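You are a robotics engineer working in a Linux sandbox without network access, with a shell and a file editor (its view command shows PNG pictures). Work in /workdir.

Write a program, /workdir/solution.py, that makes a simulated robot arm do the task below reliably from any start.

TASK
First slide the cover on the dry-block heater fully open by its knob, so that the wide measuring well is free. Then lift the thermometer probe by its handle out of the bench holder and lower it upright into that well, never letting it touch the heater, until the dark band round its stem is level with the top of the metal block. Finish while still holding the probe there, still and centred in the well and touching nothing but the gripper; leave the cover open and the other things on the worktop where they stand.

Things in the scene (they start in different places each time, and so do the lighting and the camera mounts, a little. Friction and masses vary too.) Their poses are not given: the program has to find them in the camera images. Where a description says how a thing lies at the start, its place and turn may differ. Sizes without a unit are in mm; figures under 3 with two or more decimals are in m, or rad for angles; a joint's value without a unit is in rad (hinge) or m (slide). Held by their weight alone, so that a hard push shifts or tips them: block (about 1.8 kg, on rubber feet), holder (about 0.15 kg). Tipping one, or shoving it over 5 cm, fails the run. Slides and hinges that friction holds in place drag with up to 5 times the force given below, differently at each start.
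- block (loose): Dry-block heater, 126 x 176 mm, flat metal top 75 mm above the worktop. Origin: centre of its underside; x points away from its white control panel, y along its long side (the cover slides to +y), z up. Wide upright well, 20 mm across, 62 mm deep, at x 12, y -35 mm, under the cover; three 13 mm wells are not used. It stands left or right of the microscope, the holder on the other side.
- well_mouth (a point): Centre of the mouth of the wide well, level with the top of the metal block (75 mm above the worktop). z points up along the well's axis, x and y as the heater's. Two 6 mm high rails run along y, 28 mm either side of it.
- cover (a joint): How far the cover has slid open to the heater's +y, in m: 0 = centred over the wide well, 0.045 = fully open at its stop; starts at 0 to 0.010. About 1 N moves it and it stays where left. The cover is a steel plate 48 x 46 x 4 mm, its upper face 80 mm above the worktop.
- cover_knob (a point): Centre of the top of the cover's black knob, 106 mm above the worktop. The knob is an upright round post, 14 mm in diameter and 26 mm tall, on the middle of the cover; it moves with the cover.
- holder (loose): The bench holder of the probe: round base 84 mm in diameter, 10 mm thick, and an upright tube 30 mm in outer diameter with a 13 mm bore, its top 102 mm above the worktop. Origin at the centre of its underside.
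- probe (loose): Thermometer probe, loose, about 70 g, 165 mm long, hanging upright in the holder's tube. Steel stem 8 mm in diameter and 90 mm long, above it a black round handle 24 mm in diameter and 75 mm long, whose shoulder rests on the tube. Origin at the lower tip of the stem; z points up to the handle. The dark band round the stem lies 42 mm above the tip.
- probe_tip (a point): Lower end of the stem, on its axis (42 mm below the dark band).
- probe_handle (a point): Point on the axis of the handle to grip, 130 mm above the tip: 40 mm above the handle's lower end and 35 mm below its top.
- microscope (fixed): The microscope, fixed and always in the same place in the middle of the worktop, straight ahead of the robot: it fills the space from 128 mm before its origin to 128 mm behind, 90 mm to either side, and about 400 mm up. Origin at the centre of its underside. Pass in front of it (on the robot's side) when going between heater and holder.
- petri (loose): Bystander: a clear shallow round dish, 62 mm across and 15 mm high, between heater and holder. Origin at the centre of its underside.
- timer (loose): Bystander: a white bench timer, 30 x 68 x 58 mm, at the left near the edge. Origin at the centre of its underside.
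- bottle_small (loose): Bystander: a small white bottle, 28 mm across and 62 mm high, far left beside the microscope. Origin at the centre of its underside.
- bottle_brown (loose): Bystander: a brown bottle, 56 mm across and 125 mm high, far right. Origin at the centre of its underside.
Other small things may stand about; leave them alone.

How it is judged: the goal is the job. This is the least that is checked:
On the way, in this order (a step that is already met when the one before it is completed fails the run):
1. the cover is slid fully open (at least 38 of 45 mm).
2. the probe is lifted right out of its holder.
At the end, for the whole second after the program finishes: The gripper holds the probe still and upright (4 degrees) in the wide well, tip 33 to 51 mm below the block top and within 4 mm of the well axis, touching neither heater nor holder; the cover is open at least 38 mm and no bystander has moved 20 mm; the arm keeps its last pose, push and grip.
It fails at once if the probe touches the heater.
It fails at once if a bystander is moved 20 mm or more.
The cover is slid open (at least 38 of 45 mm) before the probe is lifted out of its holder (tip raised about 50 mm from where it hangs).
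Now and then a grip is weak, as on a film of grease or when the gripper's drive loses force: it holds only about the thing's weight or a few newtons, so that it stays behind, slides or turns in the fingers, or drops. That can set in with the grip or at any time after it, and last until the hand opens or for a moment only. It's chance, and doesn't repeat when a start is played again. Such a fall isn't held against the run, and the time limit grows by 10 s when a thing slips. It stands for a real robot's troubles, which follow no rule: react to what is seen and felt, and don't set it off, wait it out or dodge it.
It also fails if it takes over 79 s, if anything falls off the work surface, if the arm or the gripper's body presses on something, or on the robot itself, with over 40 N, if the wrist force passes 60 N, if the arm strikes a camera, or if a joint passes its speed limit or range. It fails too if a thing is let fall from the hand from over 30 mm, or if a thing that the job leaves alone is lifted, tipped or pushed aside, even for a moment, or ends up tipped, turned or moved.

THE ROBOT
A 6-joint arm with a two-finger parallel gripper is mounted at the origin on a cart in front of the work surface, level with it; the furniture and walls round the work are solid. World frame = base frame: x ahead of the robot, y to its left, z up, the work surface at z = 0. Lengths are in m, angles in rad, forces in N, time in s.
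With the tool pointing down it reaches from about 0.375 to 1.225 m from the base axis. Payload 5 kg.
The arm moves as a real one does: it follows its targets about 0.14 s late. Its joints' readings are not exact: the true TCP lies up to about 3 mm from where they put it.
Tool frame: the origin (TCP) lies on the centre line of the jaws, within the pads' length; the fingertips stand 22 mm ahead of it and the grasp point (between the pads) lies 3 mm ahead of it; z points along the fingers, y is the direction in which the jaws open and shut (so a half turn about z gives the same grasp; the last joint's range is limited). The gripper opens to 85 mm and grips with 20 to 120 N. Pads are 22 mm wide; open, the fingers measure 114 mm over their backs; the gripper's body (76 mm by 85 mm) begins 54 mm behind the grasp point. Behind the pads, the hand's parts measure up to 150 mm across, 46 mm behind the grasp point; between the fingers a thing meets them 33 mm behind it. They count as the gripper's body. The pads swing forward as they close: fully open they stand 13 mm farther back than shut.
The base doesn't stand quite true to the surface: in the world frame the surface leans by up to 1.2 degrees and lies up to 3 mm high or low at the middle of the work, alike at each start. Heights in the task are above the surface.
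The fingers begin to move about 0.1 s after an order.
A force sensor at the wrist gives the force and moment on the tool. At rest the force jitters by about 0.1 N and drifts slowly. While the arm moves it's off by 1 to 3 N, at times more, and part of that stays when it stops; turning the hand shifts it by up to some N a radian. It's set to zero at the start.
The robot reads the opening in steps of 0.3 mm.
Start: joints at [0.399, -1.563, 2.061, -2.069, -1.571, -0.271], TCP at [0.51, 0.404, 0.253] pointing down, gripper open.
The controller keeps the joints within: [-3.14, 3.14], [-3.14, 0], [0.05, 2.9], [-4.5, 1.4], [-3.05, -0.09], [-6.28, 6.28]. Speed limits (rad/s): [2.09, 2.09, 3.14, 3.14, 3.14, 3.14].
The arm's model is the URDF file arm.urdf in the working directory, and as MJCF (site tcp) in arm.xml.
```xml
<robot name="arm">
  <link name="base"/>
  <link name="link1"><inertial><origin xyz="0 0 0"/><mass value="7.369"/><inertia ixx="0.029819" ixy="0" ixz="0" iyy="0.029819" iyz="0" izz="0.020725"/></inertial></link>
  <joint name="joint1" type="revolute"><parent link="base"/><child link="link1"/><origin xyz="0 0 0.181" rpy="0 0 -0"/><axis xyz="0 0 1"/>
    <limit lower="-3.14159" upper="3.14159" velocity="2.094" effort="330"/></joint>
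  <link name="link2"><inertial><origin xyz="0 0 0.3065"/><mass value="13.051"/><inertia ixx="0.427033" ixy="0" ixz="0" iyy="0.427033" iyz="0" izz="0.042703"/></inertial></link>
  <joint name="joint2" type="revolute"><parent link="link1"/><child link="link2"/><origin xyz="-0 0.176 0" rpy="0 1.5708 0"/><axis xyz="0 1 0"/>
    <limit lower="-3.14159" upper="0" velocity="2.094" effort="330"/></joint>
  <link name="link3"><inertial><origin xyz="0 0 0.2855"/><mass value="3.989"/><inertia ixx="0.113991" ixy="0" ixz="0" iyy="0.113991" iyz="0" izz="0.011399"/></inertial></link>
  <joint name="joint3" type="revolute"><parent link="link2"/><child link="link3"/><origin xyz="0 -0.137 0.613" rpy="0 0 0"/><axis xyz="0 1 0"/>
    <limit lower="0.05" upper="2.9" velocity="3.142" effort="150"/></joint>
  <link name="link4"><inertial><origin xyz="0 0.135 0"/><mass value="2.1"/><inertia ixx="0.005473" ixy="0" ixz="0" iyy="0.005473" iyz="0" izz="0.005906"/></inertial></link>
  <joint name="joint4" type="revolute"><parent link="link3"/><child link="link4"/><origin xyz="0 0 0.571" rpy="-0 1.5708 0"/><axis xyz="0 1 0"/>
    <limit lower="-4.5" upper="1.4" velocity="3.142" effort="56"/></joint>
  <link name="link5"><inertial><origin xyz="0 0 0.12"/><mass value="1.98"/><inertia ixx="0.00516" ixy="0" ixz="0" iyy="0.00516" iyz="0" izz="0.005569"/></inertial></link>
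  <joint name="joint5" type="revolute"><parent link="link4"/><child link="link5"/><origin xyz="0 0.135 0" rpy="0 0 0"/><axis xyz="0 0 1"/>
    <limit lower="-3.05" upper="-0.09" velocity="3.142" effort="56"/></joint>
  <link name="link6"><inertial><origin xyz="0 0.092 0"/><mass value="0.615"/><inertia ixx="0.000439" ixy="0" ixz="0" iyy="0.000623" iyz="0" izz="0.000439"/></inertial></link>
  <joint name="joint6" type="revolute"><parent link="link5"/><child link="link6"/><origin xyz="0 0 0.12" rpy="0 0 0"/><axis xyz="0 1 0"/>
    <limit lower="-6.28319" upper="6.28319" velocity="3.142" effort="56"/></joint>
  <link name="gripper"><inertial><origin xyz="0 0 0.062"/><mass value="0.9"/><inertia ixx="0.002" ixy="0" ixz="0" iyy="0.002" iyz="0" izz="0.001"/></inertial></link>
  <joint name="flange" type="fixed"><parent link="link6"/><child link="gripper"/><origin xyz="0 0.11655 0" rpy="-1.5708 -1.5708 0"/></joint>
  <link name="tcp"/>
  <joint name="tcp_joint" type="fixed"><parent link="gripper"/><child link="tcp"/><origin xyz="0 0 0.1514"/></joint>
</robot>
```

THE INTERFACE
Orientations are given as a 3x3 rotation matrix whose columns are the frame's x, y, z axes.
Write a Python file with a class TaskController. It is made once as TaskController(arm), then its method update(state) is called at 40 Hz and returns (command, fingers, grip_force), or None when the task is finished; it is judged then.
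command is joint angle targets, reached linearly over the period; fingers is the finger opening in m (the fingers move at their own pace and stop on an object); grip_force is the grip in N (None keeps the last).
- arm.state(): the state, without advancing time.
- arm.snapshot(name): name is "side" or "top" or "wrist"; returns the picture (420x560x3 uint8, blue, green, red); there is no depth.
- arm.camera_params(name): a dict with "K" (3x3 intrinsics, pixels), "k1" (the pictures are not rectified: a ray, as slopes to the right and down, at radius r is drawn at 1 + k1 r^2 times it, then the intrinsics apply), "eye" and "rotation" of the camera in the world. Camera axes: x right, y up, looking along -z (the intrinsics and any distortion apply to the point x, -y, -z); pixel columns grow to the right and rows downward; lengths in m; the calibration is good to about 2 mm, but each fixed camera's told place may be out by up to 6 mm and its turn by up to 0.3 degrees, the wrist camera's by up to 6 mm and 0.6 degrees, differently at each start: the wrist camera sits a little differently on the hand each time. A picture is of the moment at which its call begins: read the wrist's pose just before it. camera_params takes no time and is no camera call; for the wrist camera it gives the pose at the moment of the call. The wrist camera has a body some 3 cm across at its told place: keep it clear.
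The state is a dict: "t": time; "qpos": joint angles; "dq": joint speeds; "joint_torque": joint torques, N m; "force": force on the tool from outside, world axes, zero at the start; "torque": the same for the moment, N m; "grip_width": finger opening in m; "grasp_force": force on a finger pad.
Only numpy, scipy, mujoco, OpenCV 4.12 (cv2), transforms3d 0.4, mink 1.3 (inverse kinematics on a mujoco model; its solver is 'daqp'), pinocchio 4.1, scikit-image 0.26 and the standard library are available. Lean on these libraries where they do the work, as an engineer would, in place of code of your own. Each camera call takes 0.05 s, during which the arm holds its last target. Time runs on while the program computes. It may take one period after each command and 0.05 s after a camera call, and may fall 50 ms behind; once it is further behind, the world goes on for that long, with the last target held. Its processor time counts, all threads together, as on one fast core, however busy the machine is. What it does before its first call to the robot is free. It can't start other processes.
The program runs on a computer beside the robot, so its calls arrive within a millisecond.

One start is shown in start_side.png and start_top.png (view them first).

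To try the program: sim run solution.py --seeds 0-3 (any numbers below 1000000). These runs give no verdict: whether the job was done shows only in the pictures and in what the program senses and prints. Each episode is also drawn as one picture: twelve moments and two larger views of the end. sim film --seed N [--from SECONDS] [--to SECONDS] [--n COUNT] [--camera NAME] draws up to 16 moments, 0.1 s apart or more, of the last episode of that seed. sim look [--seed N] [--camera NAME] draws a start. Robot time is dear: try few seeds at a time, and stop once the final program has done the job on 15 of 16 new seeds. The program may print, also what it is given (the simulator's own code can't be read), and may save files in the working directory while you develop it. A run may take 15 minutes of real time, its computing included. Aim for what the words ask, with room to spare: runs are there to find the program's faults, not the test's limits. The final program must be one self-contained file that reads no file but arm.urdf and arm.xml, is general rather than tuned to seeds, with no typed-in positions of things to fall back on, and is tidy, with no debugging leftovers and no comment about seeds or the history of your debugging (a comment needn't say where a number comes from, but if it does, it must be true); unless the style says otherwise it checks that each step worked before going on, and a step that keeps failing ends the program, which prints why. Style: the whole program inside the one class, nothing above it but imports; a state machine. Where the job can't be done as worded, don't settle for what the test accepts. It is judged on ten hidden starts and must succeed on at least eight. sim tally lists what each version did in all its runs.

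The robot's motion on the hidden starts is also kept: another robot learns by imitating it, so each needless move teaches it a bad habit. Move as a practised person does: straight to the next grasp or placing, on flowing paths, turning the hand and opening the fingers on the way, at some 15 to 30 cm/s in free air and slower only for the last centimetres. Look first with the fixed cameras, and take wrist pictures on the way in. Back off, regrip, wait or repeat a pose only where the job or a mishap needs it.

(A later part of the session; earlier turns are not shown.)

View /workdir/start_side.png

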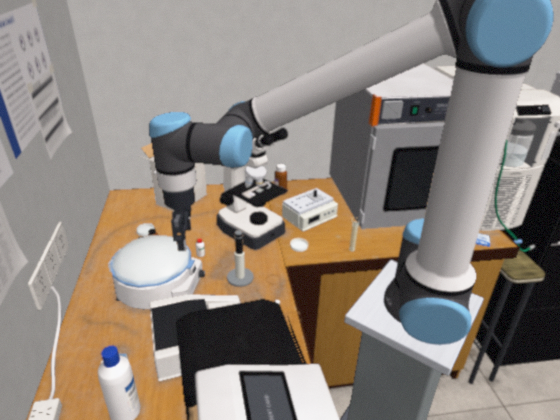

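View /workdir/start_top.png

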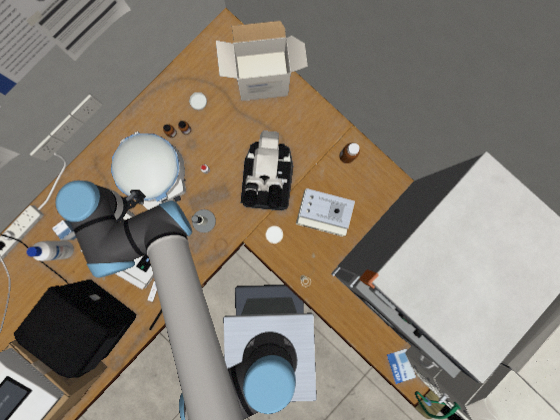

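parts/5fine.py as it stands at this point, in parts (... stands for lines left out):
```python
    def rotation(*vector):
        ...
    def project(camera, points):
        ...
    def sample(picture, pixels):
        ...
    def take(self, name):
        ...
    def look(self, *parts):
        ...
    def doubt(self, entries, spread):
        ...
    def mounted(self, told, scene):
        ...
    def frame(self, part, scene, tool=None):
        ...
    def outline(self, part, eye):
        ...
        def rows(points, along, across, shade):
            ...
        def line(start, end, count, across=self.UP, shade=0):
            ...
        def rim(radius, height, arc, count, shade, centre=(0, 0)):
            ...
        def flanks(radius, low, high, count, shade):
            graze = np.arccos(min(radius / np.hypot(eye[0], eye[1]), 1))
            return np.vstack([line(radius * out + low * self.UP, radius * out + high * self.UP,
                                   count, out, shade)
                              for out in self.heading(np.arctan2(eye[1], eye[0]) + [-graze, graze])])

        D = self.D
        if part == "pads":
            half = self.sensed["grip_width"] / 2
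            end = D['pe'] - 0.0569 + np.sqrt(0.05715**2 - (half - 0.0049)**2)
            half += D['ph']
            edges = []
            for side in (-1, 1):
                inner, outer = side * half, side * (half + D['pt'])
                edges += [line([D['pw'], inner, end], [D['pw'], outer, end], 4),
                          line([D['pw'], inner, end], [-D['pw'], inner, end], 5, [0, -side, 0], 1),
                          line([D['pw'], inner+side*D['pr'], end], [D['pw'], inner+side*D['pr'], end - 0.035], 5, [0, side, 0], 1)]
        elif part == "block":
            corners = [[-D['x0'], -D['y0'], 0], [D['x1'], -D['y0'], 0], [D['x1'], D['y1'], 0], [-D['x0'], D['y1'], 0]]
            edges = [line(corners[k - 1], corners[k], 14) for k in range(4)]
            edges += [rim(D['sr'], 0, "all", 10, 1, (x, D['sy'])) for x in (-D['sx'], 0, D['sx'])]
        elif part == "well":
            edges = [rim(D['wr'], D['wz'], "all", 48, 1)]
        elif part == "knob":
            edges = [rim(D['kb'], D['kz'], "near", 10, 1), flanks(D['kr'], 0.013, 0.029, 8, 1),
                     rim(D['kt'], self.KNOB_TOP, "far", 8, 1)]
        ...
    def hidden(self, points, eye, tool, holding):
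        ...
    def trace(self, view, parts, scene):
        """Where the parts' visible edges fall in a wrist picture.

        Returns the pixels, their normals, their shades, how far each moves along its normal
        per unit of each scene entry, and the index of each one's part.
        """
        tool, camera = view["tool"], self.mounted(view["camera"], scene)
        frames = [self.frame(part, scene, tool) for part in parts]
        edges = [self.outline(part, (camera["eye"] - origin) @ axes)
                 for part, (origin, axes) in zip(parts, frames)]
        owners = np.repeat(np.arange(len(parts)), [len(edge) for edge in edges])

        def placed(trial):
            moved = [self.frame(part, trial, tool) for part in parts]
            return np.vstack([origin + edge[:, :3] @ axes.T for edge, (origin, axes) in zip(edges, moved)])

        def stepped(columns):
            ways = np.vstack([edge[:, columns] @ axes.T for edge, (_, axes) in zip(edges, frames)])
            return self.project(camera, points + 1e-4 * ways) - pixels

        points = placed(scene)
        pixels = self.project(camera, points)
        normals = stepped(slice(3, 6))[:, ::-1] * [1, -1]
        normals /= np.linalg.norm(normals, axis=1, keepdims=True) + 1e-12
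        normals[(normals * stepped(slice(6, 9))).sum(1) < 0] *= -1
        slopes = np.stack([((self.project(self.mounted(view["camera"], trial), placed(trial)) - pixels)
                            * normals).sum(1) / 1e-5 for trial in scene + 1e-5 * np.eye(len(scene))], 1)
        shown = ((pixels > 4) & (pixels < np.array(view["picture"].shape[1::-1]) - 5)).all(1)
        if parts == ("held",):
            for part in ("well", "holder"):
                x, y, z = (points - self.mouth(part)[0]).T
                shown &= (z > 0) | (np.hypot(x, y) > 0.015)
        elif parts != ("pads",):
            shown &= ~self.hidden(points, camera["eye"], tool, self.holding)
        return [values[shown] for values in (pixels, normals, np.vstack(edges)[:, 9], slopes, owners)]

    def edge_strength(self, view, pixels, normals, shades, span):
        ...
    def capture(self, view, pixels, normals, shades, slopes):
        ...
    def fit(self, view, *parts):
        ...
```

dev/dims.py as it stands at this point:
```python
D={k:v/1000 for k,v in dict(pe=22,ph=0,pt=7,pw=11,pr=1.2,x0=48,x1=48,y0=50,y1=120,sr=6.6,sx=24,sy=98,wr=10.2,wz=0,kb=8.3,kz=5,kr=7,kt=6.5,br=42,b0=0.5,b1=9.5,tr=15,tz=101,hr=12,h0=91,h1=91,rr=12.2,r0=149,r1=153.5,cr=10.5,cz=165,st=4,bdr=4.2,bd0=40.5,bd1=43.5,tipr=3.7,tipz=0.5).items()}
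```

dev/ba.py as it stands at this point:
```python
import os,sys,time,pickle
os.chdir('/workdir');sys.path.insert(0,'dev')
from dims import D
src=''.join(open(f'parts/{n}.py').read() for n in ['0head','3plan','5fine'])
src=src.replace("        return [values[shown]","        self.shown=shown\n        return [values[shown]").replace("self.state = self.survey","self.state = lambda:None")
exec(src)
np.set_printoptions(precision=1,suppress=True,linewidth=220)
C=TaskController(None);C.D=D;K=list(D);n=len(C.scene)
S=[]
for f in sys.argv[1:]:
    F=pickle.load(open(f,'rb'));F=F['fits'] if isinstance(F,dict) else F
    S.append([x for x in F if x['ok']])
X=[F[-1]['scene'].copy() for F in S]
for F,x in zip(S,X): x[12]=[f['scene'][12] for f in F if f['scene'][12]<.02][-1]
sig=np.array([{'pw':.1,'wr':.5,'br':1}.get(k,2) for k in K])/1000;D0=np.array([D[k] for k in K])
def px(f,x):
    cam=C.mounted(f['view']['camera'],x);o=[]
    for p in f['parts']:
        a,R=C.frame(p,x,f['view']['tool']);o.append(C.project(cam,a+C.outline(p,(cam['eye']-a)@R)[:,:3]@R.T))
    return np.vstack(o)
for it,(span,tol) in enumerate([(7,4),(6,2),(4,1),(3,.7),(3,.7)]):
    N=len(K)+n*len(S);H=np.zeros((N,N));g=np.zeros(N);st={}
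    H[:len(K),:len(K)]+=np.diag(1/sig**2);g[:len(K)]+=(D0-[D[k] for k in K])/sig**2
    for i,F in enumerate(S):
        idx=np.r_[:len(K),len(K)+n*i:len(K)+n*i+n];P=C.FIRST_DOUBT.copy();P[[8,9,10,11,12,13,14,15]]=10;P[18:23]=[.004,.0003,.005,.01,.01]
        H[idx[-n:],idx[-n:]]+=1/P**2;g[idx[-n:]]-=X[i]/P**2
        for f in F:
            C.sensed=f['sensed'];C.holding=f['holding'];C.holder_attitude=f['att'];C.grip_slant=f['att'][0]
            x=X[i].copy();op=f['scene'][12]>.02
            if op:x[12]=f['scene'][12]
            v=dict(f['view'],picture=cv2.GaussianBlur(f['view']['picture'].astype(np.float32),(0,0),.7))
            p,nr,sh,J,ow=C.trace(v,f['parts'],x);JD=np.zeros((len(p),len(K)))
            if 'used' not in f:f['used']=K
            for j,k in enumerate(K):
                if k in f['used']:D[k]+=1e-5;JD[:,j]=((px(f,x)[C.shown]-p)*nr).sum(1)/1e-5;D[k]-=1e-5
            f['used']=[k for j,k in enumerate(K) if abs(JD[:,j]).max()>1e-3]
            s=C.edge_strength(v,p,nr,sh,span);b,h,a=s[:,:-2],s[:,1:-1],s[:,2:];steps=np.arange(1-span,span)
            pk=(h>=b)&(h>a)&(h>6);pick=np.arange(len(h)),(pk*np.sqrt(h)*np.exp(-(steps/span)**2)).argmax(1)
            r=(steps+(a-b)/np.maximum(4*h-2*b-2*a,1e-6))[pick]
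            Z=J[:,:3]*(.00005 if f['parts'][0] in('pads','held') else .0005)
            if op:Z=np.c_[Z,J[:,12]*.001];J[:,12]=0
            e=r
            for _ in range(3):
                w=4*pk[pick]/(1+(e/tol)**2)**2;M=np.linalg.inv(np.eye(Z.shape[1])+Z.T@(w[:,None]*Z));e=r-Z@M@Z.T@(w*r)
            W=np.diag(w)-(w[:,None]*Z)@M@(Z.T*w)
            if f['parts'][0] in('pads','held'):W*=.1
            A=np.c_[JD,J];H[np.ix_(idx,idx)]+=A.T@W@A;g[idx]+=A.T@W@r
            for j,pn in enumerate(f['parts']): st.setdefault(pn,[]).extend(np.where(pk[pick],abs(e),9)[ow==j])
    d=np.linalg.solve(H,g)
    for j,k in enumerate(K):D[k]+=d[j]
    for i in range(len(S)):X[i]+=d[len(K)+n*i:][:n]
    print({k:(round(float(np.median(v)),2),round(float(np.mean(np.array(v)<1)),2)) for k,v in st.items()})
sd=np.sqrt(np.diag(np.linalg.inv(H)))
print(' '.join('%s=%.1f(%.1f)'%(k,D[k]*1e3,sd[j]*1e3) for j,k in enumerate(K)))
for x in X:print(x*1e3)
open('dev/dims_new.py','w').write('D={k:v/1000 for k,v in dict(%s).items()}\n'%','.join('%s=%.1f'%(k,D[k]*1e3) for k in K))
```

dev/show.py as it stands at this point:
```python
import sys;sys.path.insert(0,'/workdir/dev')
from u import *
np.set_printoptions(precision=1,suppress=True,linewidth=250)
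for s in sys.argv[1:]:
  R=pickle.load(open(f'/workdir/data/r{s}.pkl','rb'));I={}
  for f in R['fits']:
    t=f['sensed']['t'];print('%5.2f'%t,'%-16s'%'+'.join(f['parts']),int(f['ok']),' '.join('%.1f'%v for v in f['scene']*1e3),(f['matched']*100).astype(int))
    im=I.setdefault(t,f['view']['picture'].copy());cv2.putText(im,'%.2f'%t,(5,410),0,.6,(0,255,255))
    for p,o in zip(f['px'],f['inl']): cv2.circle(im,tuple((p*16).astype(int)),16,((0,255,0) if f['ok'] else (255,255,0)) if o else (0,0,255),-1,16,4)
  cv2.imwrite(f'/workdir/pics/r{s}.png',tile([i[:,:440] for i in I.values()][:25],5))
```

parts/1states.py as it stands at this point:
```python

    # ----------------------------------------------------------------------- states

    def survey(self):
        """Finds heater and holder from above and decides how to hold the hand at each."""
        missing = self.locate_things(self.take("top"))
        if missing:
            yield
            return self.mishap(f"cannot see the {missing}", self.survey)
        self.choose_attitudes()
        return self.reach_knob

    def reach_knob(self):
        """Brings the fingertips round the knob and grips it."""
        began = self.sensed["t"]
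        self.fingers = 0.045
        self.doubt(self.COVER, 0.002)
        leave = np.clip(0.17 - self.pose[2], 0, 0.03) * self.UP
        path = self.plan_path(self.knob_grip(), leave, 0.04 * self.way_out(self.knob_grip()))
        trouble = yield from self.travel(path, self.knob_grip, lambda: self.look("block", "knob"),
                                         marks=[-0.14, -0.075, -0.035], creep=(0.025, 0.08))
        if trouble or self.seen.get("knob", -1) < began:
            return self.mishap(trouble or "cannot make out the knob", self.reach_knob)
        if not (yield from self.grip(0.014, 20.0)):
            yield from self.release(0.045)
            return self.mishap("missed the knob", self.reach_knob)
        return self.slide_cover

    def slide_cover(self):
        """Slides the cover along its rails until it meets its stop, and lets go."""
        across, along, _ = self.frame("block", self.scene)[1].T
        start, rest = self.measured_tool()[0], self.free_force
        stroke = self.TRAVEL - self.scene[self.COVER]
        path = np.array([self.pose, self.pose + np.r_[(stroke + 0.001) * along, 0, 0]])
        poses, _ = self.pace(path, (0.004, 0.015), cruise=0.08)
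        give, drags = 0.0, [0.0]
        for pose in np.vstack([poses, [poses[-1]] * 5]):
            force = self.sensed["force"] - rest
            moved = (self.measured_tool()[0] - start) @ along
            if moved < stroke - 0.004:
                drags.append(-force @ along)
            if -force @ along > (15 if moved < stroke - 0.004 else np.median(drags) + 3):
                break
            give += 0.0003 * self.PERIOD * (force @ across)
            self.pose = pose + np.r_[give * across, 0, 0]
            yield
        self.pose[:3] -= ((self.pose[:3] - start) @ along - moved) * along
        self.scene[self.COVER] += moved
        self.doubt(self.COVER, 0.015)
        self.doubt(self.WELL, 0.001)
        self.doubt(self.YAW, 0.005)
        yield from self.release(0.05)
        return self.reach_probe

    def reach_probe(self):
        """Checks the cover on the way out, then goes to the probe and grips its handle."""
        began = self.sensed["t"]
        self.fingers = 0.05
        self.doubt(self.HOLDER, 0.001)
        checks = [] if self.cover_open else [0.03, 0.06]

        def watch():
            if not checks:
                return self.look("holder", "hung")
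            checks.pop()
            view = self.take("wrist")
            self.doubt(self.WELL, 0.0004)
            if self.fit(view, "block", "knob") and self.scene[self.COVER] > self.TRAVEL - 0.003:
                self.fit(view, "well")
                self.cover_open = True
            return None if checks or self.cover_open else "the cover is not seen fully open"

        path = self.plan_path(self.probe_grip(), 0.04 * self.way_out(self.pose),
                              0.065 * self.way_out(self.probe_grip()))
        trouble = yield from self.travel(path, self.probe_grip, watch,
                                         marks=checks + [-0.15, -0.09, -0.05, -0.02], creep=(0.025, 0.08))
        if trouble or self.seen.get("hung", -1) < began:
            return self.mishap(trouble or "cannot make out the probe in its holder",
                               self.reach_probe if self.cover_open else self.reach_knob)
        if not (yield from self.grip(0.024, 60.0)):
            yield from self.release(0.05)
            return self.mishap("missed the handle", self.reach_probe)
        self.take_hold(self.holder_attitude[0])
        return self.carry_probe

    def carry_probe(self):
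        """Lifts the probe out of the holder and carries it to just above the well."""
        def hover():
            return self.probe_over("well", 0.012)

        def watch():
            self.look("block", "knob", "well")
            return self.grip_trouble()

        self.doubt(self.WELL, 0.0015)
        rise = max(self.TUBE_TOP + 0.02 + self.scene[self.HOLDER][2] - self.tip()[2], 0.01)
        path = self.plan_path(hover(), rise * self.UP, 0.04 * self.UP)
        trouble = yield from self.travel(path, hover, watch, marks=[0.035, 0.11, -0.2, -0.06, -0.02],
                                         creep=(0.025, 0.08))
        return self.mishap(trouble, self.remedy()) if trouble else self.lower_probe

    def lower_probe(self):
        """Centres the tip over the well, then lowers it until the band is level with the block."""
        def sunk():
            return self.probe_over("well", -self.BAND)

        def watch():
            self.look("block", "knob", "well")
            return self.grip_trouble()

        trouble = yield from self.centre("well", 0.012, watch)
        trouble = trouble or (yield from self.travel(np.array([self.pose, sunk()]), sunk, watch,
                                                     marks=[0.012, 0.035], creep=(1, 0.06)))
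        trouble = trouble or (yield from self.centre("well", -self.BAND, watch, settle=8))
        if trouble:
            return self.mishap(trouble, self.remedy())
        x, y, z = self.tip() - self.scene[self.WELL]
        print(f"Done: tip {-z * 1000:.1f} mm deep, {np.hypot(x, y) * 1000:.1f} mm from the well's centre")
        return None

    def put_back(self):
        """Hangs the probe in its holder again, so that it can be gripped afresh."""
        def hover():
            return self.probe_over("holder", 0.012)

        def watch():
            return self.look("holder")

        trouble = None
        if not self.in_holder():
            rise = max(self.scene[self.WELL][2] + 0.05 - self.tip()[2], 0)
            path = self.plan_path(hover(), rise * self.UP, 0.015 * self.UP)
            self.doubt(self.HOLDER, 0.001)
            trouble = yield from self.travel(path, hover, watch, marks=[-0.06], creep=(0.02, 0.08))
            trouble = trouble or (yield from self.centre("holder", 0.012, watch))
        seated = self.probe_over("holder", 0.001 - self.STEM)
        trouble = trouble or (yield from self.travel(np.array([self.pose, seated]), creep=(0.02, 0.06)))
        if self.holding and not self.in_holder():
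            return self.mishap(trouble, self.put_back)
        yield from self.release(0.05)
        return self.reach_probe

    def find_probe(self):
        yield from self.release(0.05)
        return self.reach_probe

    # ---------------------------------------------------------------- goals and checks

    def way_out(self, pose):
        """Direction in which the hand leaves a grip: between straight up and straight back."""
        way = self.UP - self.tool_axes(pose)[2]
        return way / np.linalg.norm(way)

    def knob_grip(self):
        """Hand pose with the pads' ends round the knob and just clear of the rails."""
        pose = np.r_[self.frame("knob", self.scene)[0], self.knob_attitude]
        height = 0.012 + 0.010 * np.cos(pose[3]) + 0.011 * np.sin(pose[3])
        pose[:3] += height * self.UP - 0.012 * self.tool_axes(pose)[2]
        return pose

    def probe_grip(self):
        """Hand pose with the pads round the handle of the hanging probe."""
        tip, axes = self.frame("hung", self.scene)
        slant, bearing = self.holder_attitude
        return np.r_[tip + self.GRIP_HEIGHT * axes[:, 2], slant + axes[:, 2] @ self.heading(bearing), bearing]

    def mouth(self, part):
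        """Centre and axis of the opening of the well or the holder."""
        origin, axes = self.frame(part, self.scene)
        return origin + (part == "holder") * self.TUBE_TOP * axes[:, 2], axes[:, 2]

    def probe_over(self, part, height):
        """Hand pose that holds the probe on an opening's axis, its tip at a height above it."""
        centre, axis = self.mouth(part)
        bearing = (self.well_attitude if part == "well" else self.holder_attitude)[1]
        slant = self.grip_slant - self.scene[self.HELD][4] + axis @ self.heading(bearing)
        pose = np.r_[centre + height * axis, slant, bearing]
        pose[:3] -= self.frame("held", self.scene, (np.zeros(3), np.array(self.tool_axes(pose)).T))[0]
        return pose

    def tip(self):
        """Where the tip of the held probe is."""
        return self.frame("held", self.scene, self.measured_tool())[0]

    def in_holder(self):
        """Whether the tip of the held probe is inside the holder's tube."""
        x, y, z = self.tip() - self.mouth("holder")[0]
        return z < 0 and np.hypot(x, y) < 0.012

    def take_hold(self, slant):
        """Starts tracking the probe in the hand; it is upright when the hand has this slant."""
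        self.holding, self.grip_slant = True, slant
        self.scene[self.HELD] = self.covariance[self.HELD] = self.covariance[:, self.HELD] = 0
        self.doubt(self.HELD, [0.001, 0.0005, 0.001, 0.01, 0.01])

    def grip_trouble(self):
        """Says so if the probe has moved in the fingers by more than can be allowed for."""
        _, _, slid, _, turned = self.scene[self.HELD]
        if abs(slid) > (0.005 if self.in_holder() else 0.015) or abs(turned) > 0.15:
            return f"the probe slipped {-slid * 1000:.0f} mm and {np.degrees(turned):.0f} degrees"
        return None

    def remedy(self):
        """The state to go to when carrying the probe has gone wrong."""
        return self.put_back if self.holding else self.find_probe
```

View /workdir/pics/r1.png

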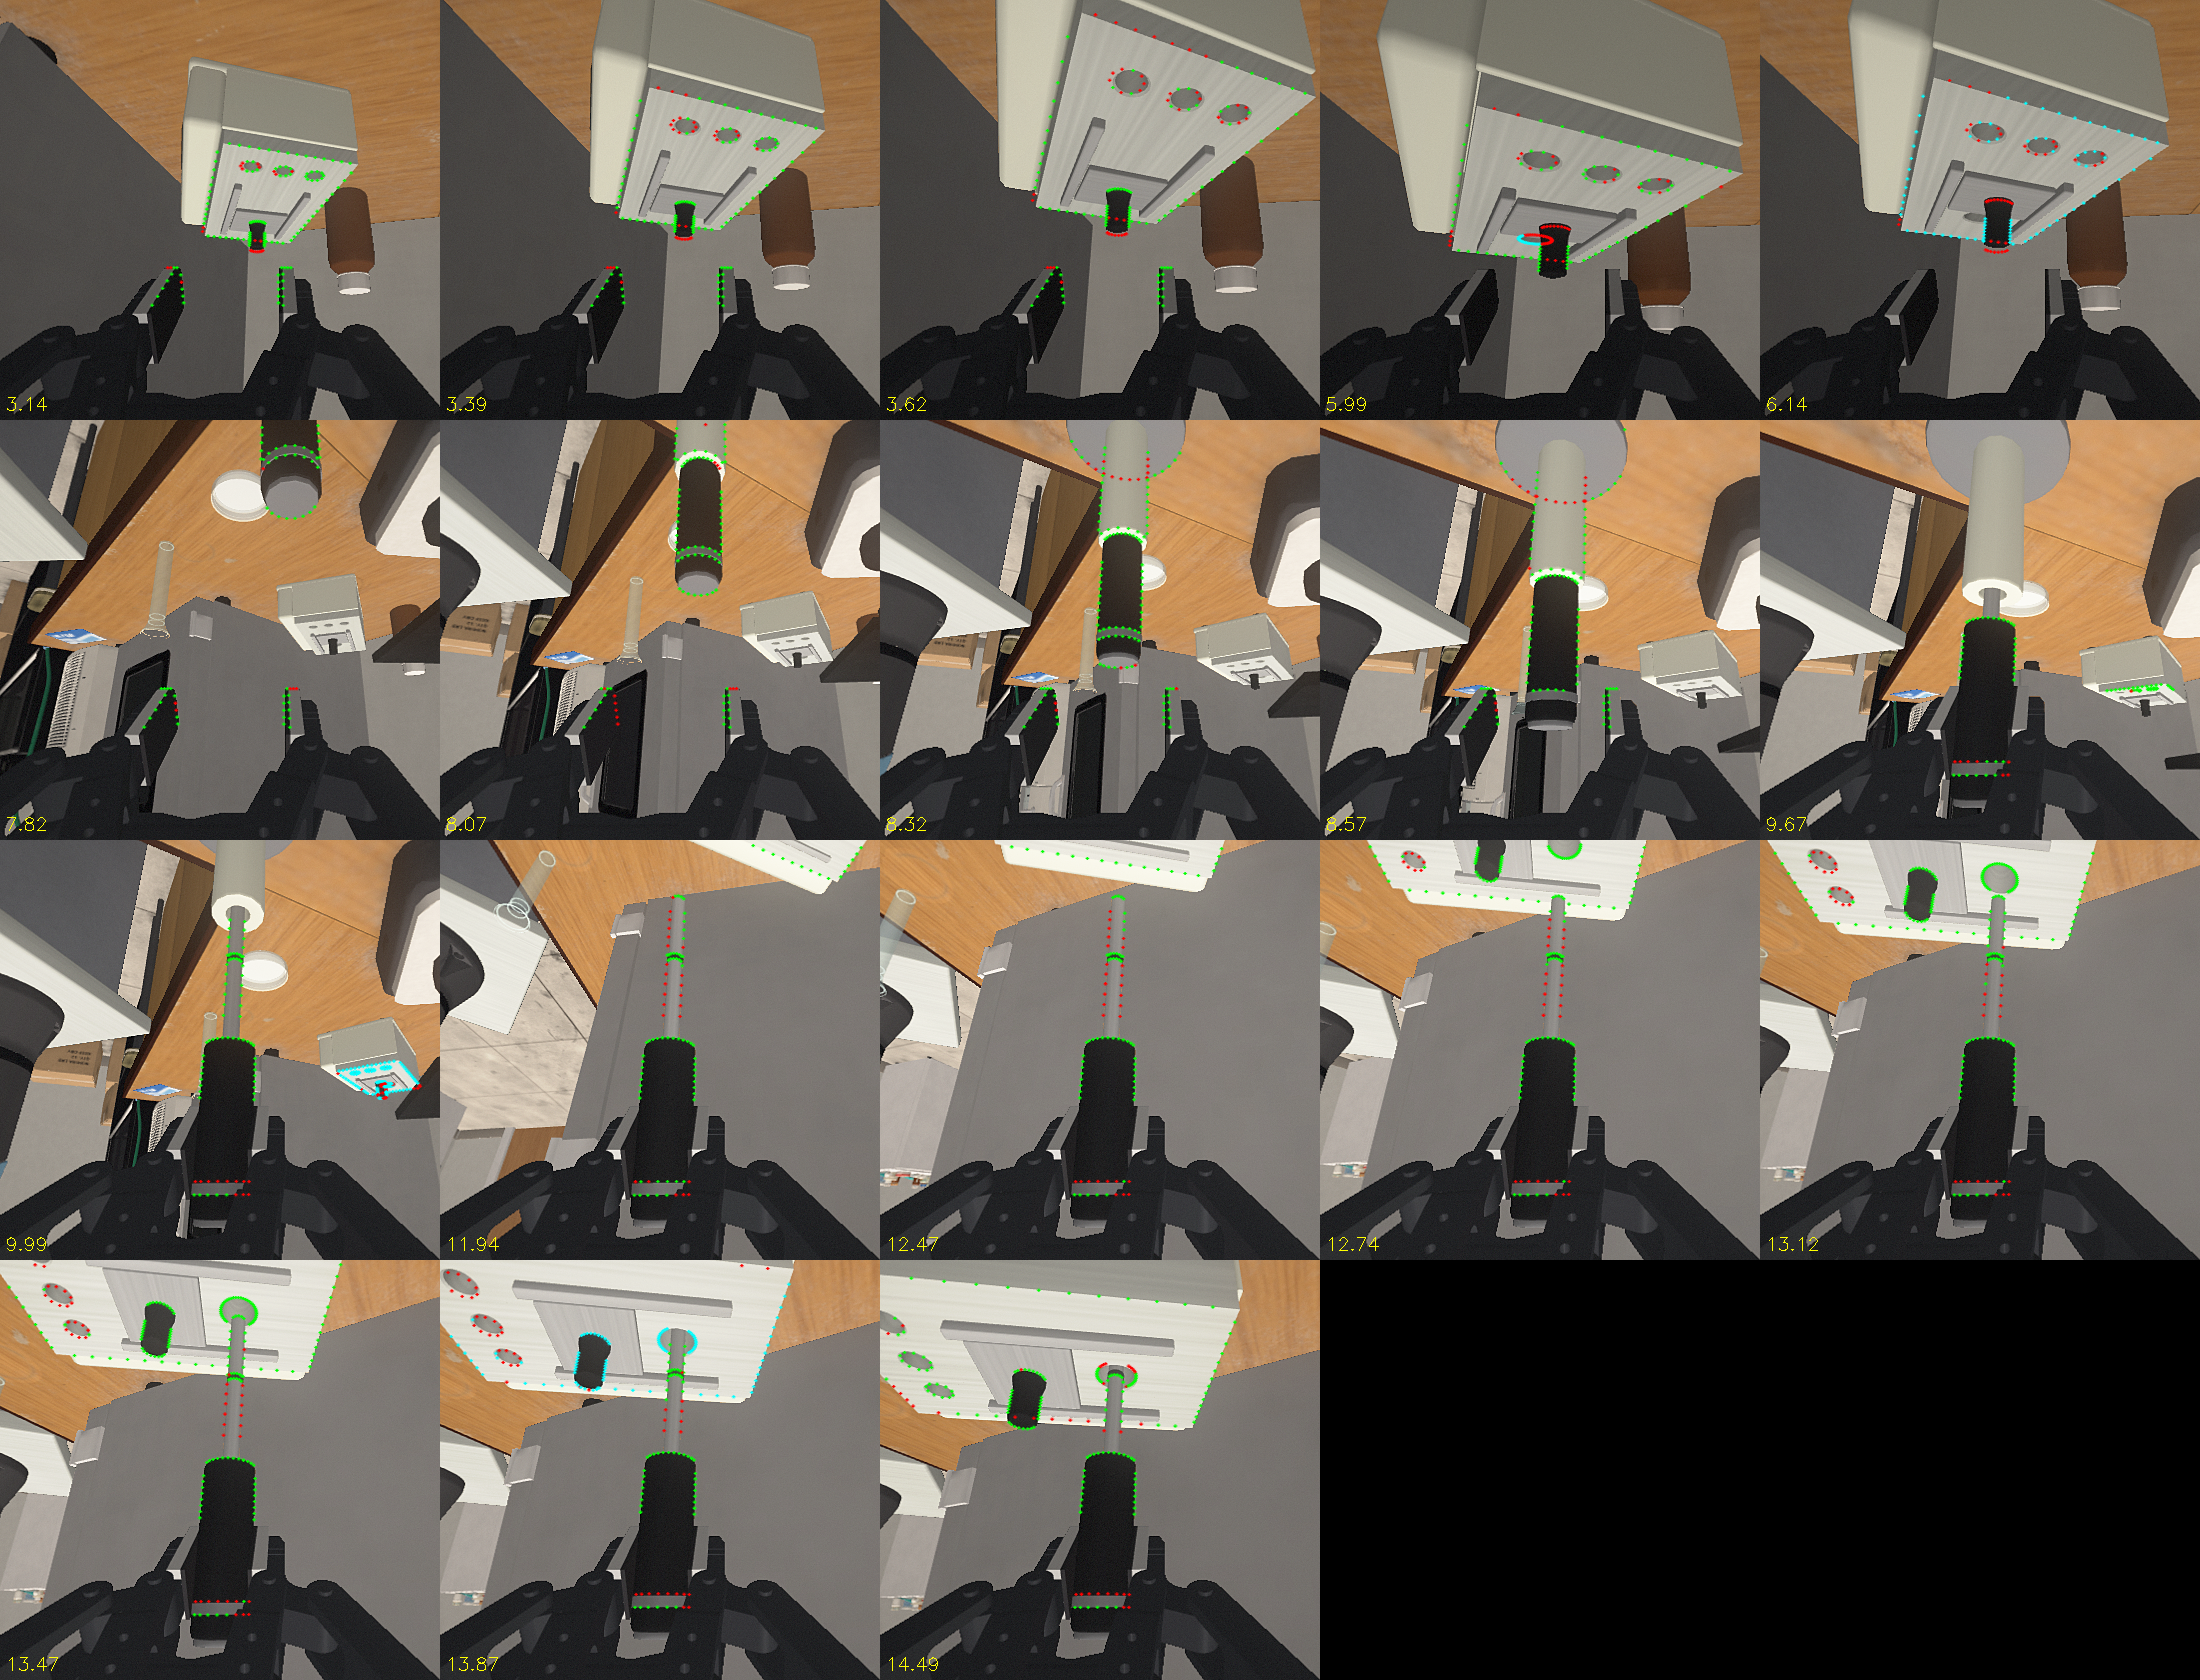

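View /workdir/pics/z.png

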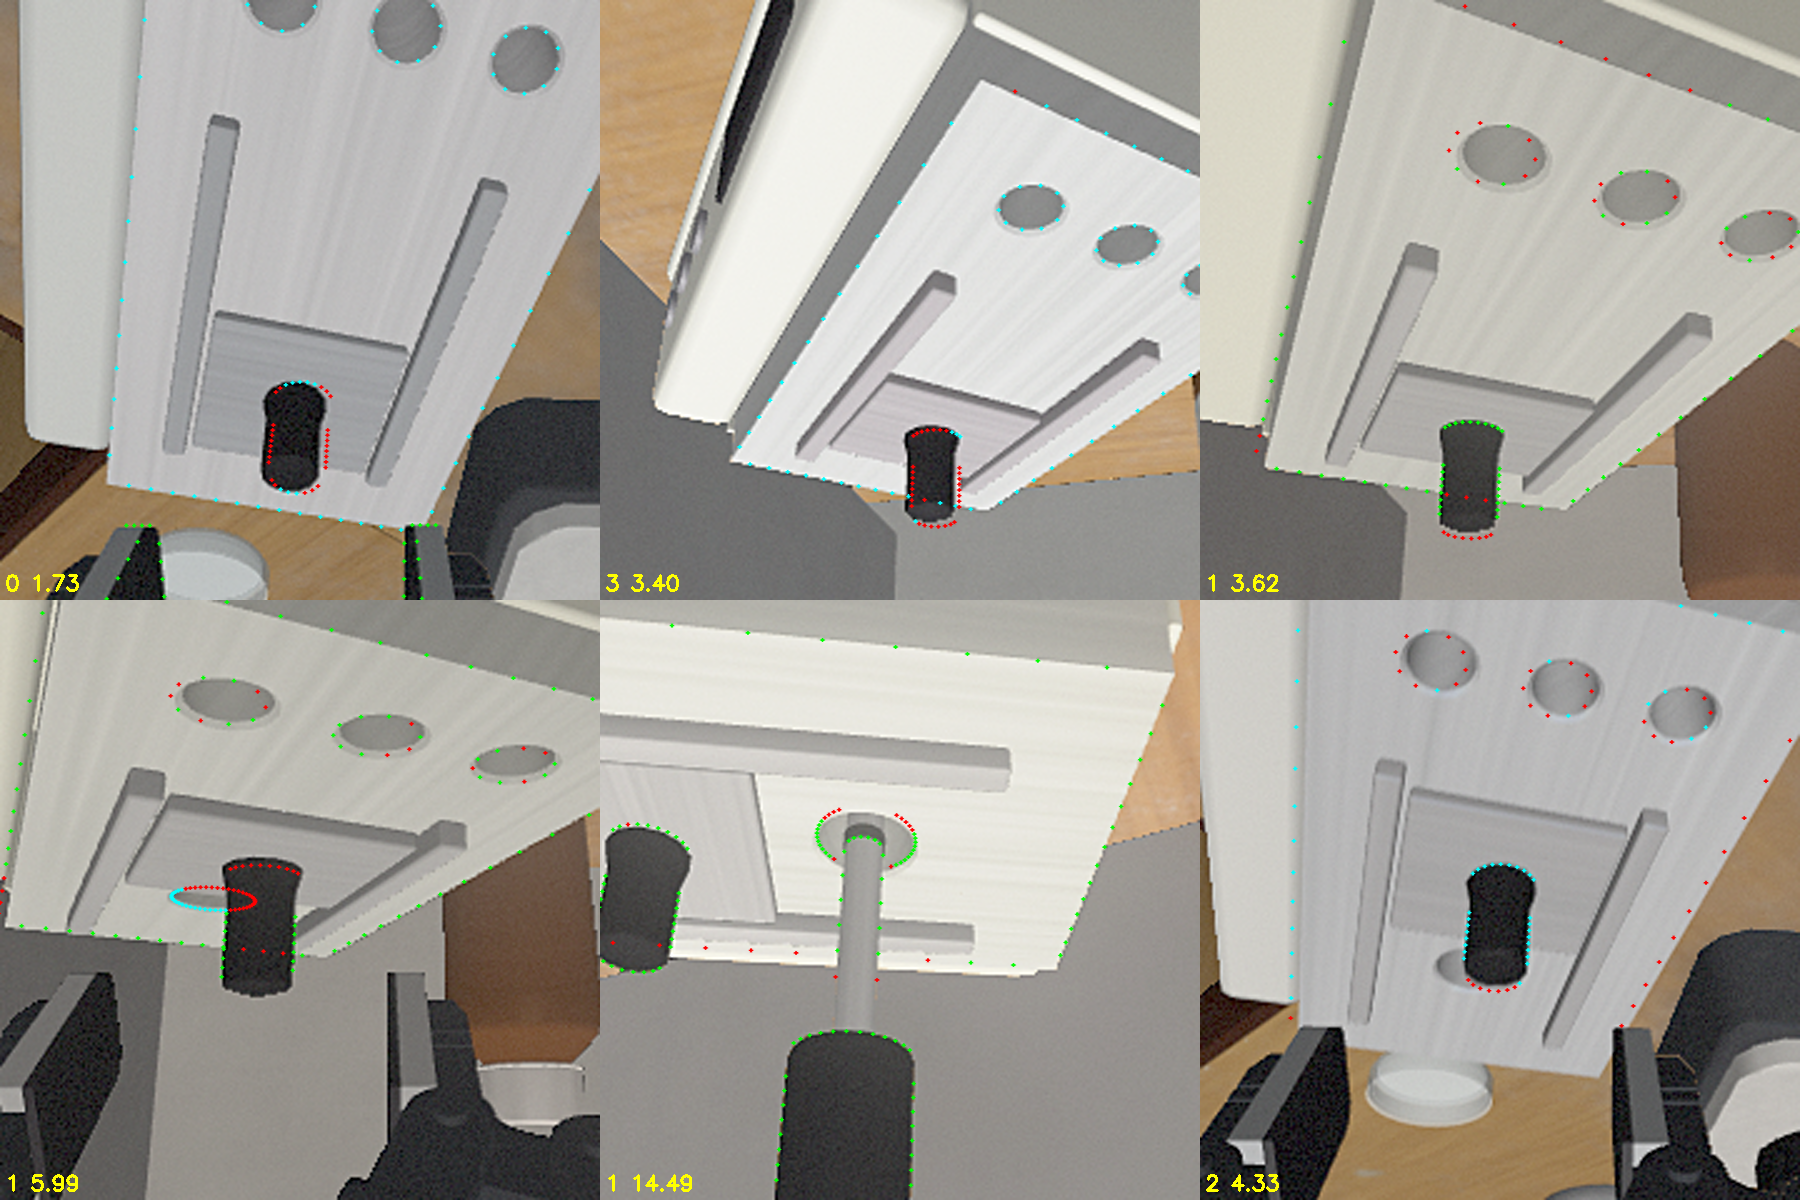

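```bash
cd /workdir; cat > dev/sub.py <<'E'
def sub(f,*pairs):
    s=open(f).read()
    for a,b in pairs:
        assert a in s,a
        s=s.replace(a,b)
    open(f,'w').write(s)
E
python3 - <<'E'
import sys;sys.path.insert(0,'dev')
from sub import sub
sub('parts/5fine.py',('''            edges = [line(corners[k - 1], corners[k], 14) for k in range(4)]
            edges += [rim(D['sr'], 0, "all", 10, 1, (x, D['sy'])) for x in (-D['sx'], 0, D['sx'])]
''','''            edges = [line(corners[k - 1], corners[k], 12, out, -int((eye - corners[k]) @ out > 0))
                     for k, out in enumerate(self.heading(np.pi / 2 * np.arange(2, 6)))]
            edges += [rim(D['sr'], D['sz'], "all", 10, 1, (D['sc'] + x, D['sy'])) for x in (-D['sx'], 0, D['sx'])]
            for x in (-D['ax'], D['ax']):
                side = np.sign(eye[0] - x)
                if abs(eye[0] - x) > 0.04:
                    x += D['aw'] * side
                    edges.append(line([x, -0.028, D['az']], [x, 0.066, D['az']], 8, [side, 0, 0], -1))
'''),("rim(D['kt'], self.KNOB_TOP,","rim(D['kt'], D['ktz'],"),
("            shown &= ~self.hidden(","            shown &= np.linalg.norm(points - camera[\"eye\"], axis=1) < 0.42\n            shown &= ~self.hidden("))
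sub('dev/dims.py',('x0=48,x1=48','x0=46.7,x1=49.3,sc=1.3,sz=-.3,ax=28,aw=3,az=6,ktz=31'))
sub('dev/ba.py',("if x['ok']]","if (x['ok'] or x['matched'][0]>.6) and (x['parts'][0]!='block' or np.linalg.norm(x['view']['camera']['eye']-x['scene'][8:11])<.35)][:36]"),
("'br':1}","'br':1,'az':.2,'wz':.3,'F':10,'K1':10}"),
("C=TaskController(None)","""class A:
    def state(s):return dict(qpos=np.zeros(6),grip_width=0,force=0,t=0)
D.setdefault('F',0);D.setdefault('K1',0)
_m=TaskController.mounted
def mm(s,t,x):
    c=_m(s,t,x);K=c['K'].copy();K[[0,1],[0,1]]*=1+D['F']*FREE;c['K']=K;c['k1']+=D['K1']*FREE;return c
FREE=int(os.environ.get('FREE',0))
TaskController.mounted=mm
C=TaskController(A())"""),("[(7,4),(6,2),(4,1),(3,.7),(3,.7)]","[(7,4),(6,2),(4,1.5),(4,1),(3,.7),(3,.7),(3,.7)]"),("            if 'used' not in f","            if len(p)<5:continue\n            if 'used' not in f"))
E
export OMP_NUM_THREADS=1; FREE=1 python3 dev/ba.py data/f{2,5,7}.pkl data/r[0-3].pkl | tail -9 ; python3 dev/ba.py data/f{2,5,7}.pkl data/r[0-3].pkl | tail -9
cat > dev/sl.py <<'E'
import sys,pickle,numpy as np
np.set_printoptions(precision=1,suppress=True,linewidth=250)
for s in sys.argv[1:]:
  R=pickle.load(open(f'/workdir/data/r{s}.pkl','rb'));t0=[t for t,n in R['ev'] if n=='slide_cover'][0];a=R['scene'][11]
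  M=np.array([[np.cos(a),np.sin(a),0],[-np.sin(a),np.cos(a),0],[0,0,1]]);p0=None
  for st,p,m in R['log'][::2]:
    if t0-.3<st['t']<t0+1.6:
      if p0 is None:p0=p[:3]
      print('%.2f'%st['t'],M@(p[:3]-p0)*1e3,M@(m-p0)*1e3,M@st['force'],'%.1f %.1f'%(st['grip_width']*1e3,st['grasp_force']))
E
python3 dev/sl.py 1 2
```

```text
4.24 [0. 0. 0.] [-0.3  0.5  1.1] [ 0.3  1.  -0.6] 45.0 0.0
4.29 [0. 0. 0.] [-0.1  0.2  0.5] [ 0.4  1.3 -0.2] 39.0 0.0
4.34 [0. 0. 0.] [-0.1  0.1  0.2] [ 0.2  1.2 -0.1] 31.7 0.0
4.39 [0. 0. 0.] [-0.   0.1  0.1] [ 0.   1.4 -0.1] 24.3 0.0
4.44 [0. 0. 0.] [-0.  0.  0.] [ 0.1  1.2 -0.2] 16.7 0.0
4.49 [0. 0. 0.] [-0.2 -0.1  0.1] [-0.8  1.2  1.6] 12.6 21.6
4.54 [-0.   0.5  0. ] [-0.1 -0.1  0.1] [-2.4  0.9  1.4] 12.6 21.6
4.59 [-0.1  2.1  0. ] [-0.1 -0.   0.1] [-2.3  0.   1.1] 12.6 21.6
4.64 [-0.1  5.   0.1] [-0.1  0.2  0.1] [-1.6 -2.6 -0. ] 12.6 21.3
4.69 [-0.1  8.7  0.1] [-0.1  0.9  0.1] [-1.3 -3.1 -0.9] 12.6 21.3
4.74 [-0.1 12.7  0.1] [-0.1  2.6  0.1] [-0.8 -2.8 -1.1] 12.6 21.3
4.79 [-0.1 16.7  0.2] [-0.2  5.2  0.1] [-1.8 -2.7 -1.1] 12.6 21.2
4.84 [-0.1 20.7  0.2] [-0.2  8.4  0.1] [-1.  -2.3 -1.4] 12.6 21.2
4.89 [-0.2 24.6  0.3] [-0.2 12.   0.1] [-1.5 -2.6 -2. ] 12.6 21.2
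4.94 [-0.2 28.   0.3] [-0.2 15.8  0.2] [-1.8 -2.5 -1.6] 12.6 21.2
4.99 [-0.2 30.4  0.3] [-0.2 19.7  0.2] [-2.3 -2.4 -1.4] 12.6 21.2
5.04 [-0.2 31.7  0.3] [-0.3 23.3  0.2] [-2.3 -1.5 -2. ] 12.6 21.2
5.09 [-0.3 32.5  0.4] [-0.3 26.5  0.2] [-1.8 -1.4 -2. ] 12.6 21.2
5.14 [-0.3 33.3  0.4] [-0.3 28.9  0.2] [-1.1 -2.  -2.1] 12.6 21.2
5.19 [-0.3 34.   0.4] [-0.4 30.6  0.2] [-1.2 -2.  -2.1] 12.6 21.2
5.24 [-0.3 34.7  0.4] [-0.4 31.8  0.2] [-0.7 -1.4 -3.4] 12.6 21.1
5.29 [-0.3 35.2  0.4] [-0.4 32.7  0.3] [-1.  -2.2 -2.9] 12.6 21.1
5.34 [-0.3 35.4  0.4] [-0.4 33.6  0.3] [-0.6 -2.1 -2.8] 12.6 21.1
5.39 [-0.4 35.4  0.4] [-0.4 34.3  0.3] [-0.5 -1.9 -3.2] 12.6 21.1
5.44 [-0.4 35.4  0.4] [-0.4 34.8  0.3] [-0.  -2.1 -2.8] 12.6 21.1
5.49 [-0.4 34.9  0.4] [-0.4 35.   0.3] [ 0.1 -2.1 -3. ] 12.6 21.1
5.54 [-0.4 34.9  0.4] [-0.4 35.2  0.3] [ 0.3 -1.9 -2.7] 12.6 21.1
5.59 [-0.4 34.9  0.4] [-0.4 35.1  0.3] [-0.  -0.6 -2.4] 12.6 21.2
5.64 [-0.4 35.1  0.8] [-0.4 35.   0.3] [ 0.3  1.1 -0.1] 18.6 0.0
5.69 [-0.7 35.6  1.9] [-0.4 35.   0.4] [ 0.1  1.  -0.1] 25.9 0.0
5.74 [-1.  36.4  3.8] [-0.4 35.   0.5] [ 0.1  1.2 -0.3] 33.3 0.0
5.79 [-1.6 37.7  7. ] [-0.5 35.3  1.1] [ 0.2  1.  -0.6] 40.7 0.0
5.84 [-2.6 39.7 11.7] [-0.7 35.8  2.3] [ 0.5  0.9 -0.6] 48.3 0.0
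5.89 [-3.8 42.3 17.8] [-1.2 36.7  4.4] [ 0.2  1.1 -1.5] 50.0 0.0
5.94 [-5.2 45.4 25.2] [-1.8 38.   7.6] [ 0.1  0.8 -1.4] 50.0 0.0
5.99 [-8.  51.4 38.6] [-2.7 39.8 12.1] [-0.9  0.2 -0.9] 50.0 0.0
6.09 [-11.9  58.7  46.3] [-4.8 44.5 23.2] [ 0.8  1.1 -1.8] 50.0 0.0
2.36 [0. 0. 0.] [-0.2  0.2  1.1] [-0.1  0.2 -0.3] 45.0 0.0
2.41 [0. 0. 0.] [-0.1  0.1  0.5] [-0.1  0.2 -0. ] 39.0 0.0
2.46 [0. 0. 0.] [-0.1  0.   0.2] [ 0.1 -0.1 -0.2] 31.7 0.0
2.51 [0. 0. 0.] [-0.   0.   0.1] [ 0.1  0.1 -0.2] 24.3 0.0
2.56 [0. 0. 0.] [-0.   0.   0.1] [ 0.1  0.1 -0.2] 16.7 0.0
2.61 [0. 0. 0.] [-0.1 -0.   0. ] [-3.9  0.3  5. ] 12.8 20.9
2.66 [-0.1  0.5  0. ] [-0.1 -0.   0. ] [-3.8  0.2  4.3] 12.8 20.9
2.71 [-0.1  2.1  0. ] [-0.1  0.   0. ] [-3.6 -0.6  4.4] 12.8 20.9
2.76 [-0.2  5.   0.1] [-0.2  0.2  0. ] [-2.8 -3.8  4.7] 12.8 20.8
2.81 [-0.3  8.7  0.1] [-0.2  1.   0. ] [-3.1 -4.6  4.4] 12.8 20.7
2.86 [-0.3 12.7  0.1] [-0.3  2.7  0. ] [-3.1 -4.4  3.9] 12.8 20.7
2.91 [-0.4 16.7  0.2] [-0.3  5.2  0. ] [-3.3 -4.   3.1] 12.8 20.7
2.96 [-0.5 20.7  0.2] [-0.4  8.4  0.1] [-2.8 -4.6  3.3] 12.8 20.6
3.01 [-0.6 24.6  0.3] [-0.5 11.9  0.1] [-3.  -4.5  2.8] 12.8 20.6
3.06 [-0.6 28.4  0.3] [-0.6 15.7  0.1] [-3.1 -4.7  2.5] 12.8 20.5
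3.11 [-0.7 31.4  0.4] [-0.7 19.6  0.1] [-2.5 -3.5  1.8] 12.8 20.5
3.16 [-0.7 33.2  0.4] [-0.7 23.4  0.1] [-2.3 -4.1  1.9] 12.8 20.5
3.21 [-0.8 34.1  0.4] [-0.8 26.8  0.2] [-2.8 -4.3  0.8] 12.8 20.4
3.26 [-0.8 34.9  0.4] [-0.9 29.5  0.2] [-2.7 -3.9 -0.1] 12.8 20.4
3.31 [-0.9 35.7  0.4] [-1.  31.6  0.2] [-1.7 -4.2  0.5] 12.8 20.4
3.36 [-0.9 36.4  0.4] [-1.  33.   0.2] [-1.6 -3.8  0.2] 12.8 20.3
3.41 [-0.9 37.   0.4] [-1.1 34.1  0.2] [-1.4 -3.5 -0.2] 12.8 20.3
3.46 [-1.  37.4  0.4] [-1.1 35.   0.2] [-1.  -3.7 -0.7] 12.8 20.3
3.51 [-1.  37.4  0.4] [-1.1 35.8  0.2] [-0.6 -3.7 -0.6] 12.8 20.2
3.56 [-1.  37.4  0.4] [-1.2 36.4  0.2] [-0.5 -3.7 -1.3] 12.8 20.2
3.61 [-1.  37.4  0.4] [-1.2 36.8  0.2] [-0.3 -3.9 -1. ] 12.8 20.2
3.66 [-1.  36.8  0.4] [-1.2 37.   0.2] [ 0.1 -3.9 -1.3] 12.8 20.2
3.71 [-1.  36.8  0.4] [-1.1 37.   0.2] [ 0.1 -3.  -1.3] 12.8 20.2
3.76 [-1.  36.8  0.4] [-1.1 36.8  0.2] [-0.4 -0.1 -0.2] 15.3 0.0
3.81 [-1.  37.   1.4] [-1.  36.8  0.3] [-0.1  0.2  0.4] 22.4 0.0
3.86 [-1.2 37.4  2.9] [-1.  36.8  0.5] [ 0.1 -0.2  0.4] 29.8 0.0
3.91 [-1.3 38.1  5.5] [-1.1 36.9  0.9] [-0.1  0.3  0.3] 37.4 0.0
3.96 [-1.6 39.2  9.8] [-1.2 37.1  1.8] [ 0.2  0.1 -0.4] 44.8 0.0
4.01 [-2.1 40.7 15.5] [-1.3 37.5  3.4] [ 0.7  0.6 -1.1] 49.7 0.0
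4.06 [-2.6 42.5 22.7] [-1.5 38.2  6.2] [ 1.1  0.1 -2. ] 50.0 0.0
4.11 [-3.1 44.6 30.8] [-1.8 39.2 10.3] [-0.2 -0.5 -0.8] 50.0 0.0
4.21 [-4.4 45.9 42.4] [-2.5 42.3 21.7] [-0.6  0.9  1.3] 50.0 0.0
<string>:88: SyntaxWarning: 'NoneType' object is not callable; perhaps you missed a comma?
Traceback (most recent call last):
  File "/workdir/dev/ba.py", line 40, in <module>
    p,nr,sh,J,ow=C.trace(v,f['parts'],x);JD=np.zeros((len(p),len(K)))
                 ~~~~~~~^^^^^^^^^^^^^^^^
  File "<string>", line 454, in trace
AttributeError: 'TaskController' object has no attribute 'mouth'
<string>:88: SyntaxWarning: 'NoneType' object is not callable; perhaps you missed a comma?
Traceback (most recent call last):
  File "/workdir/dev/ba.py", line 40, in <module>
    p,nr,sh,J,ow=C.trace(v,f['parts'],x);JD=np.zeros((len(p),len(K)))
                 ~~~~~~~^^^^^^^^^^^^^^^^
  File "<string>", line 454, in trace
AttributeError: 'TaskController' object has no attribute 'mouth'
```

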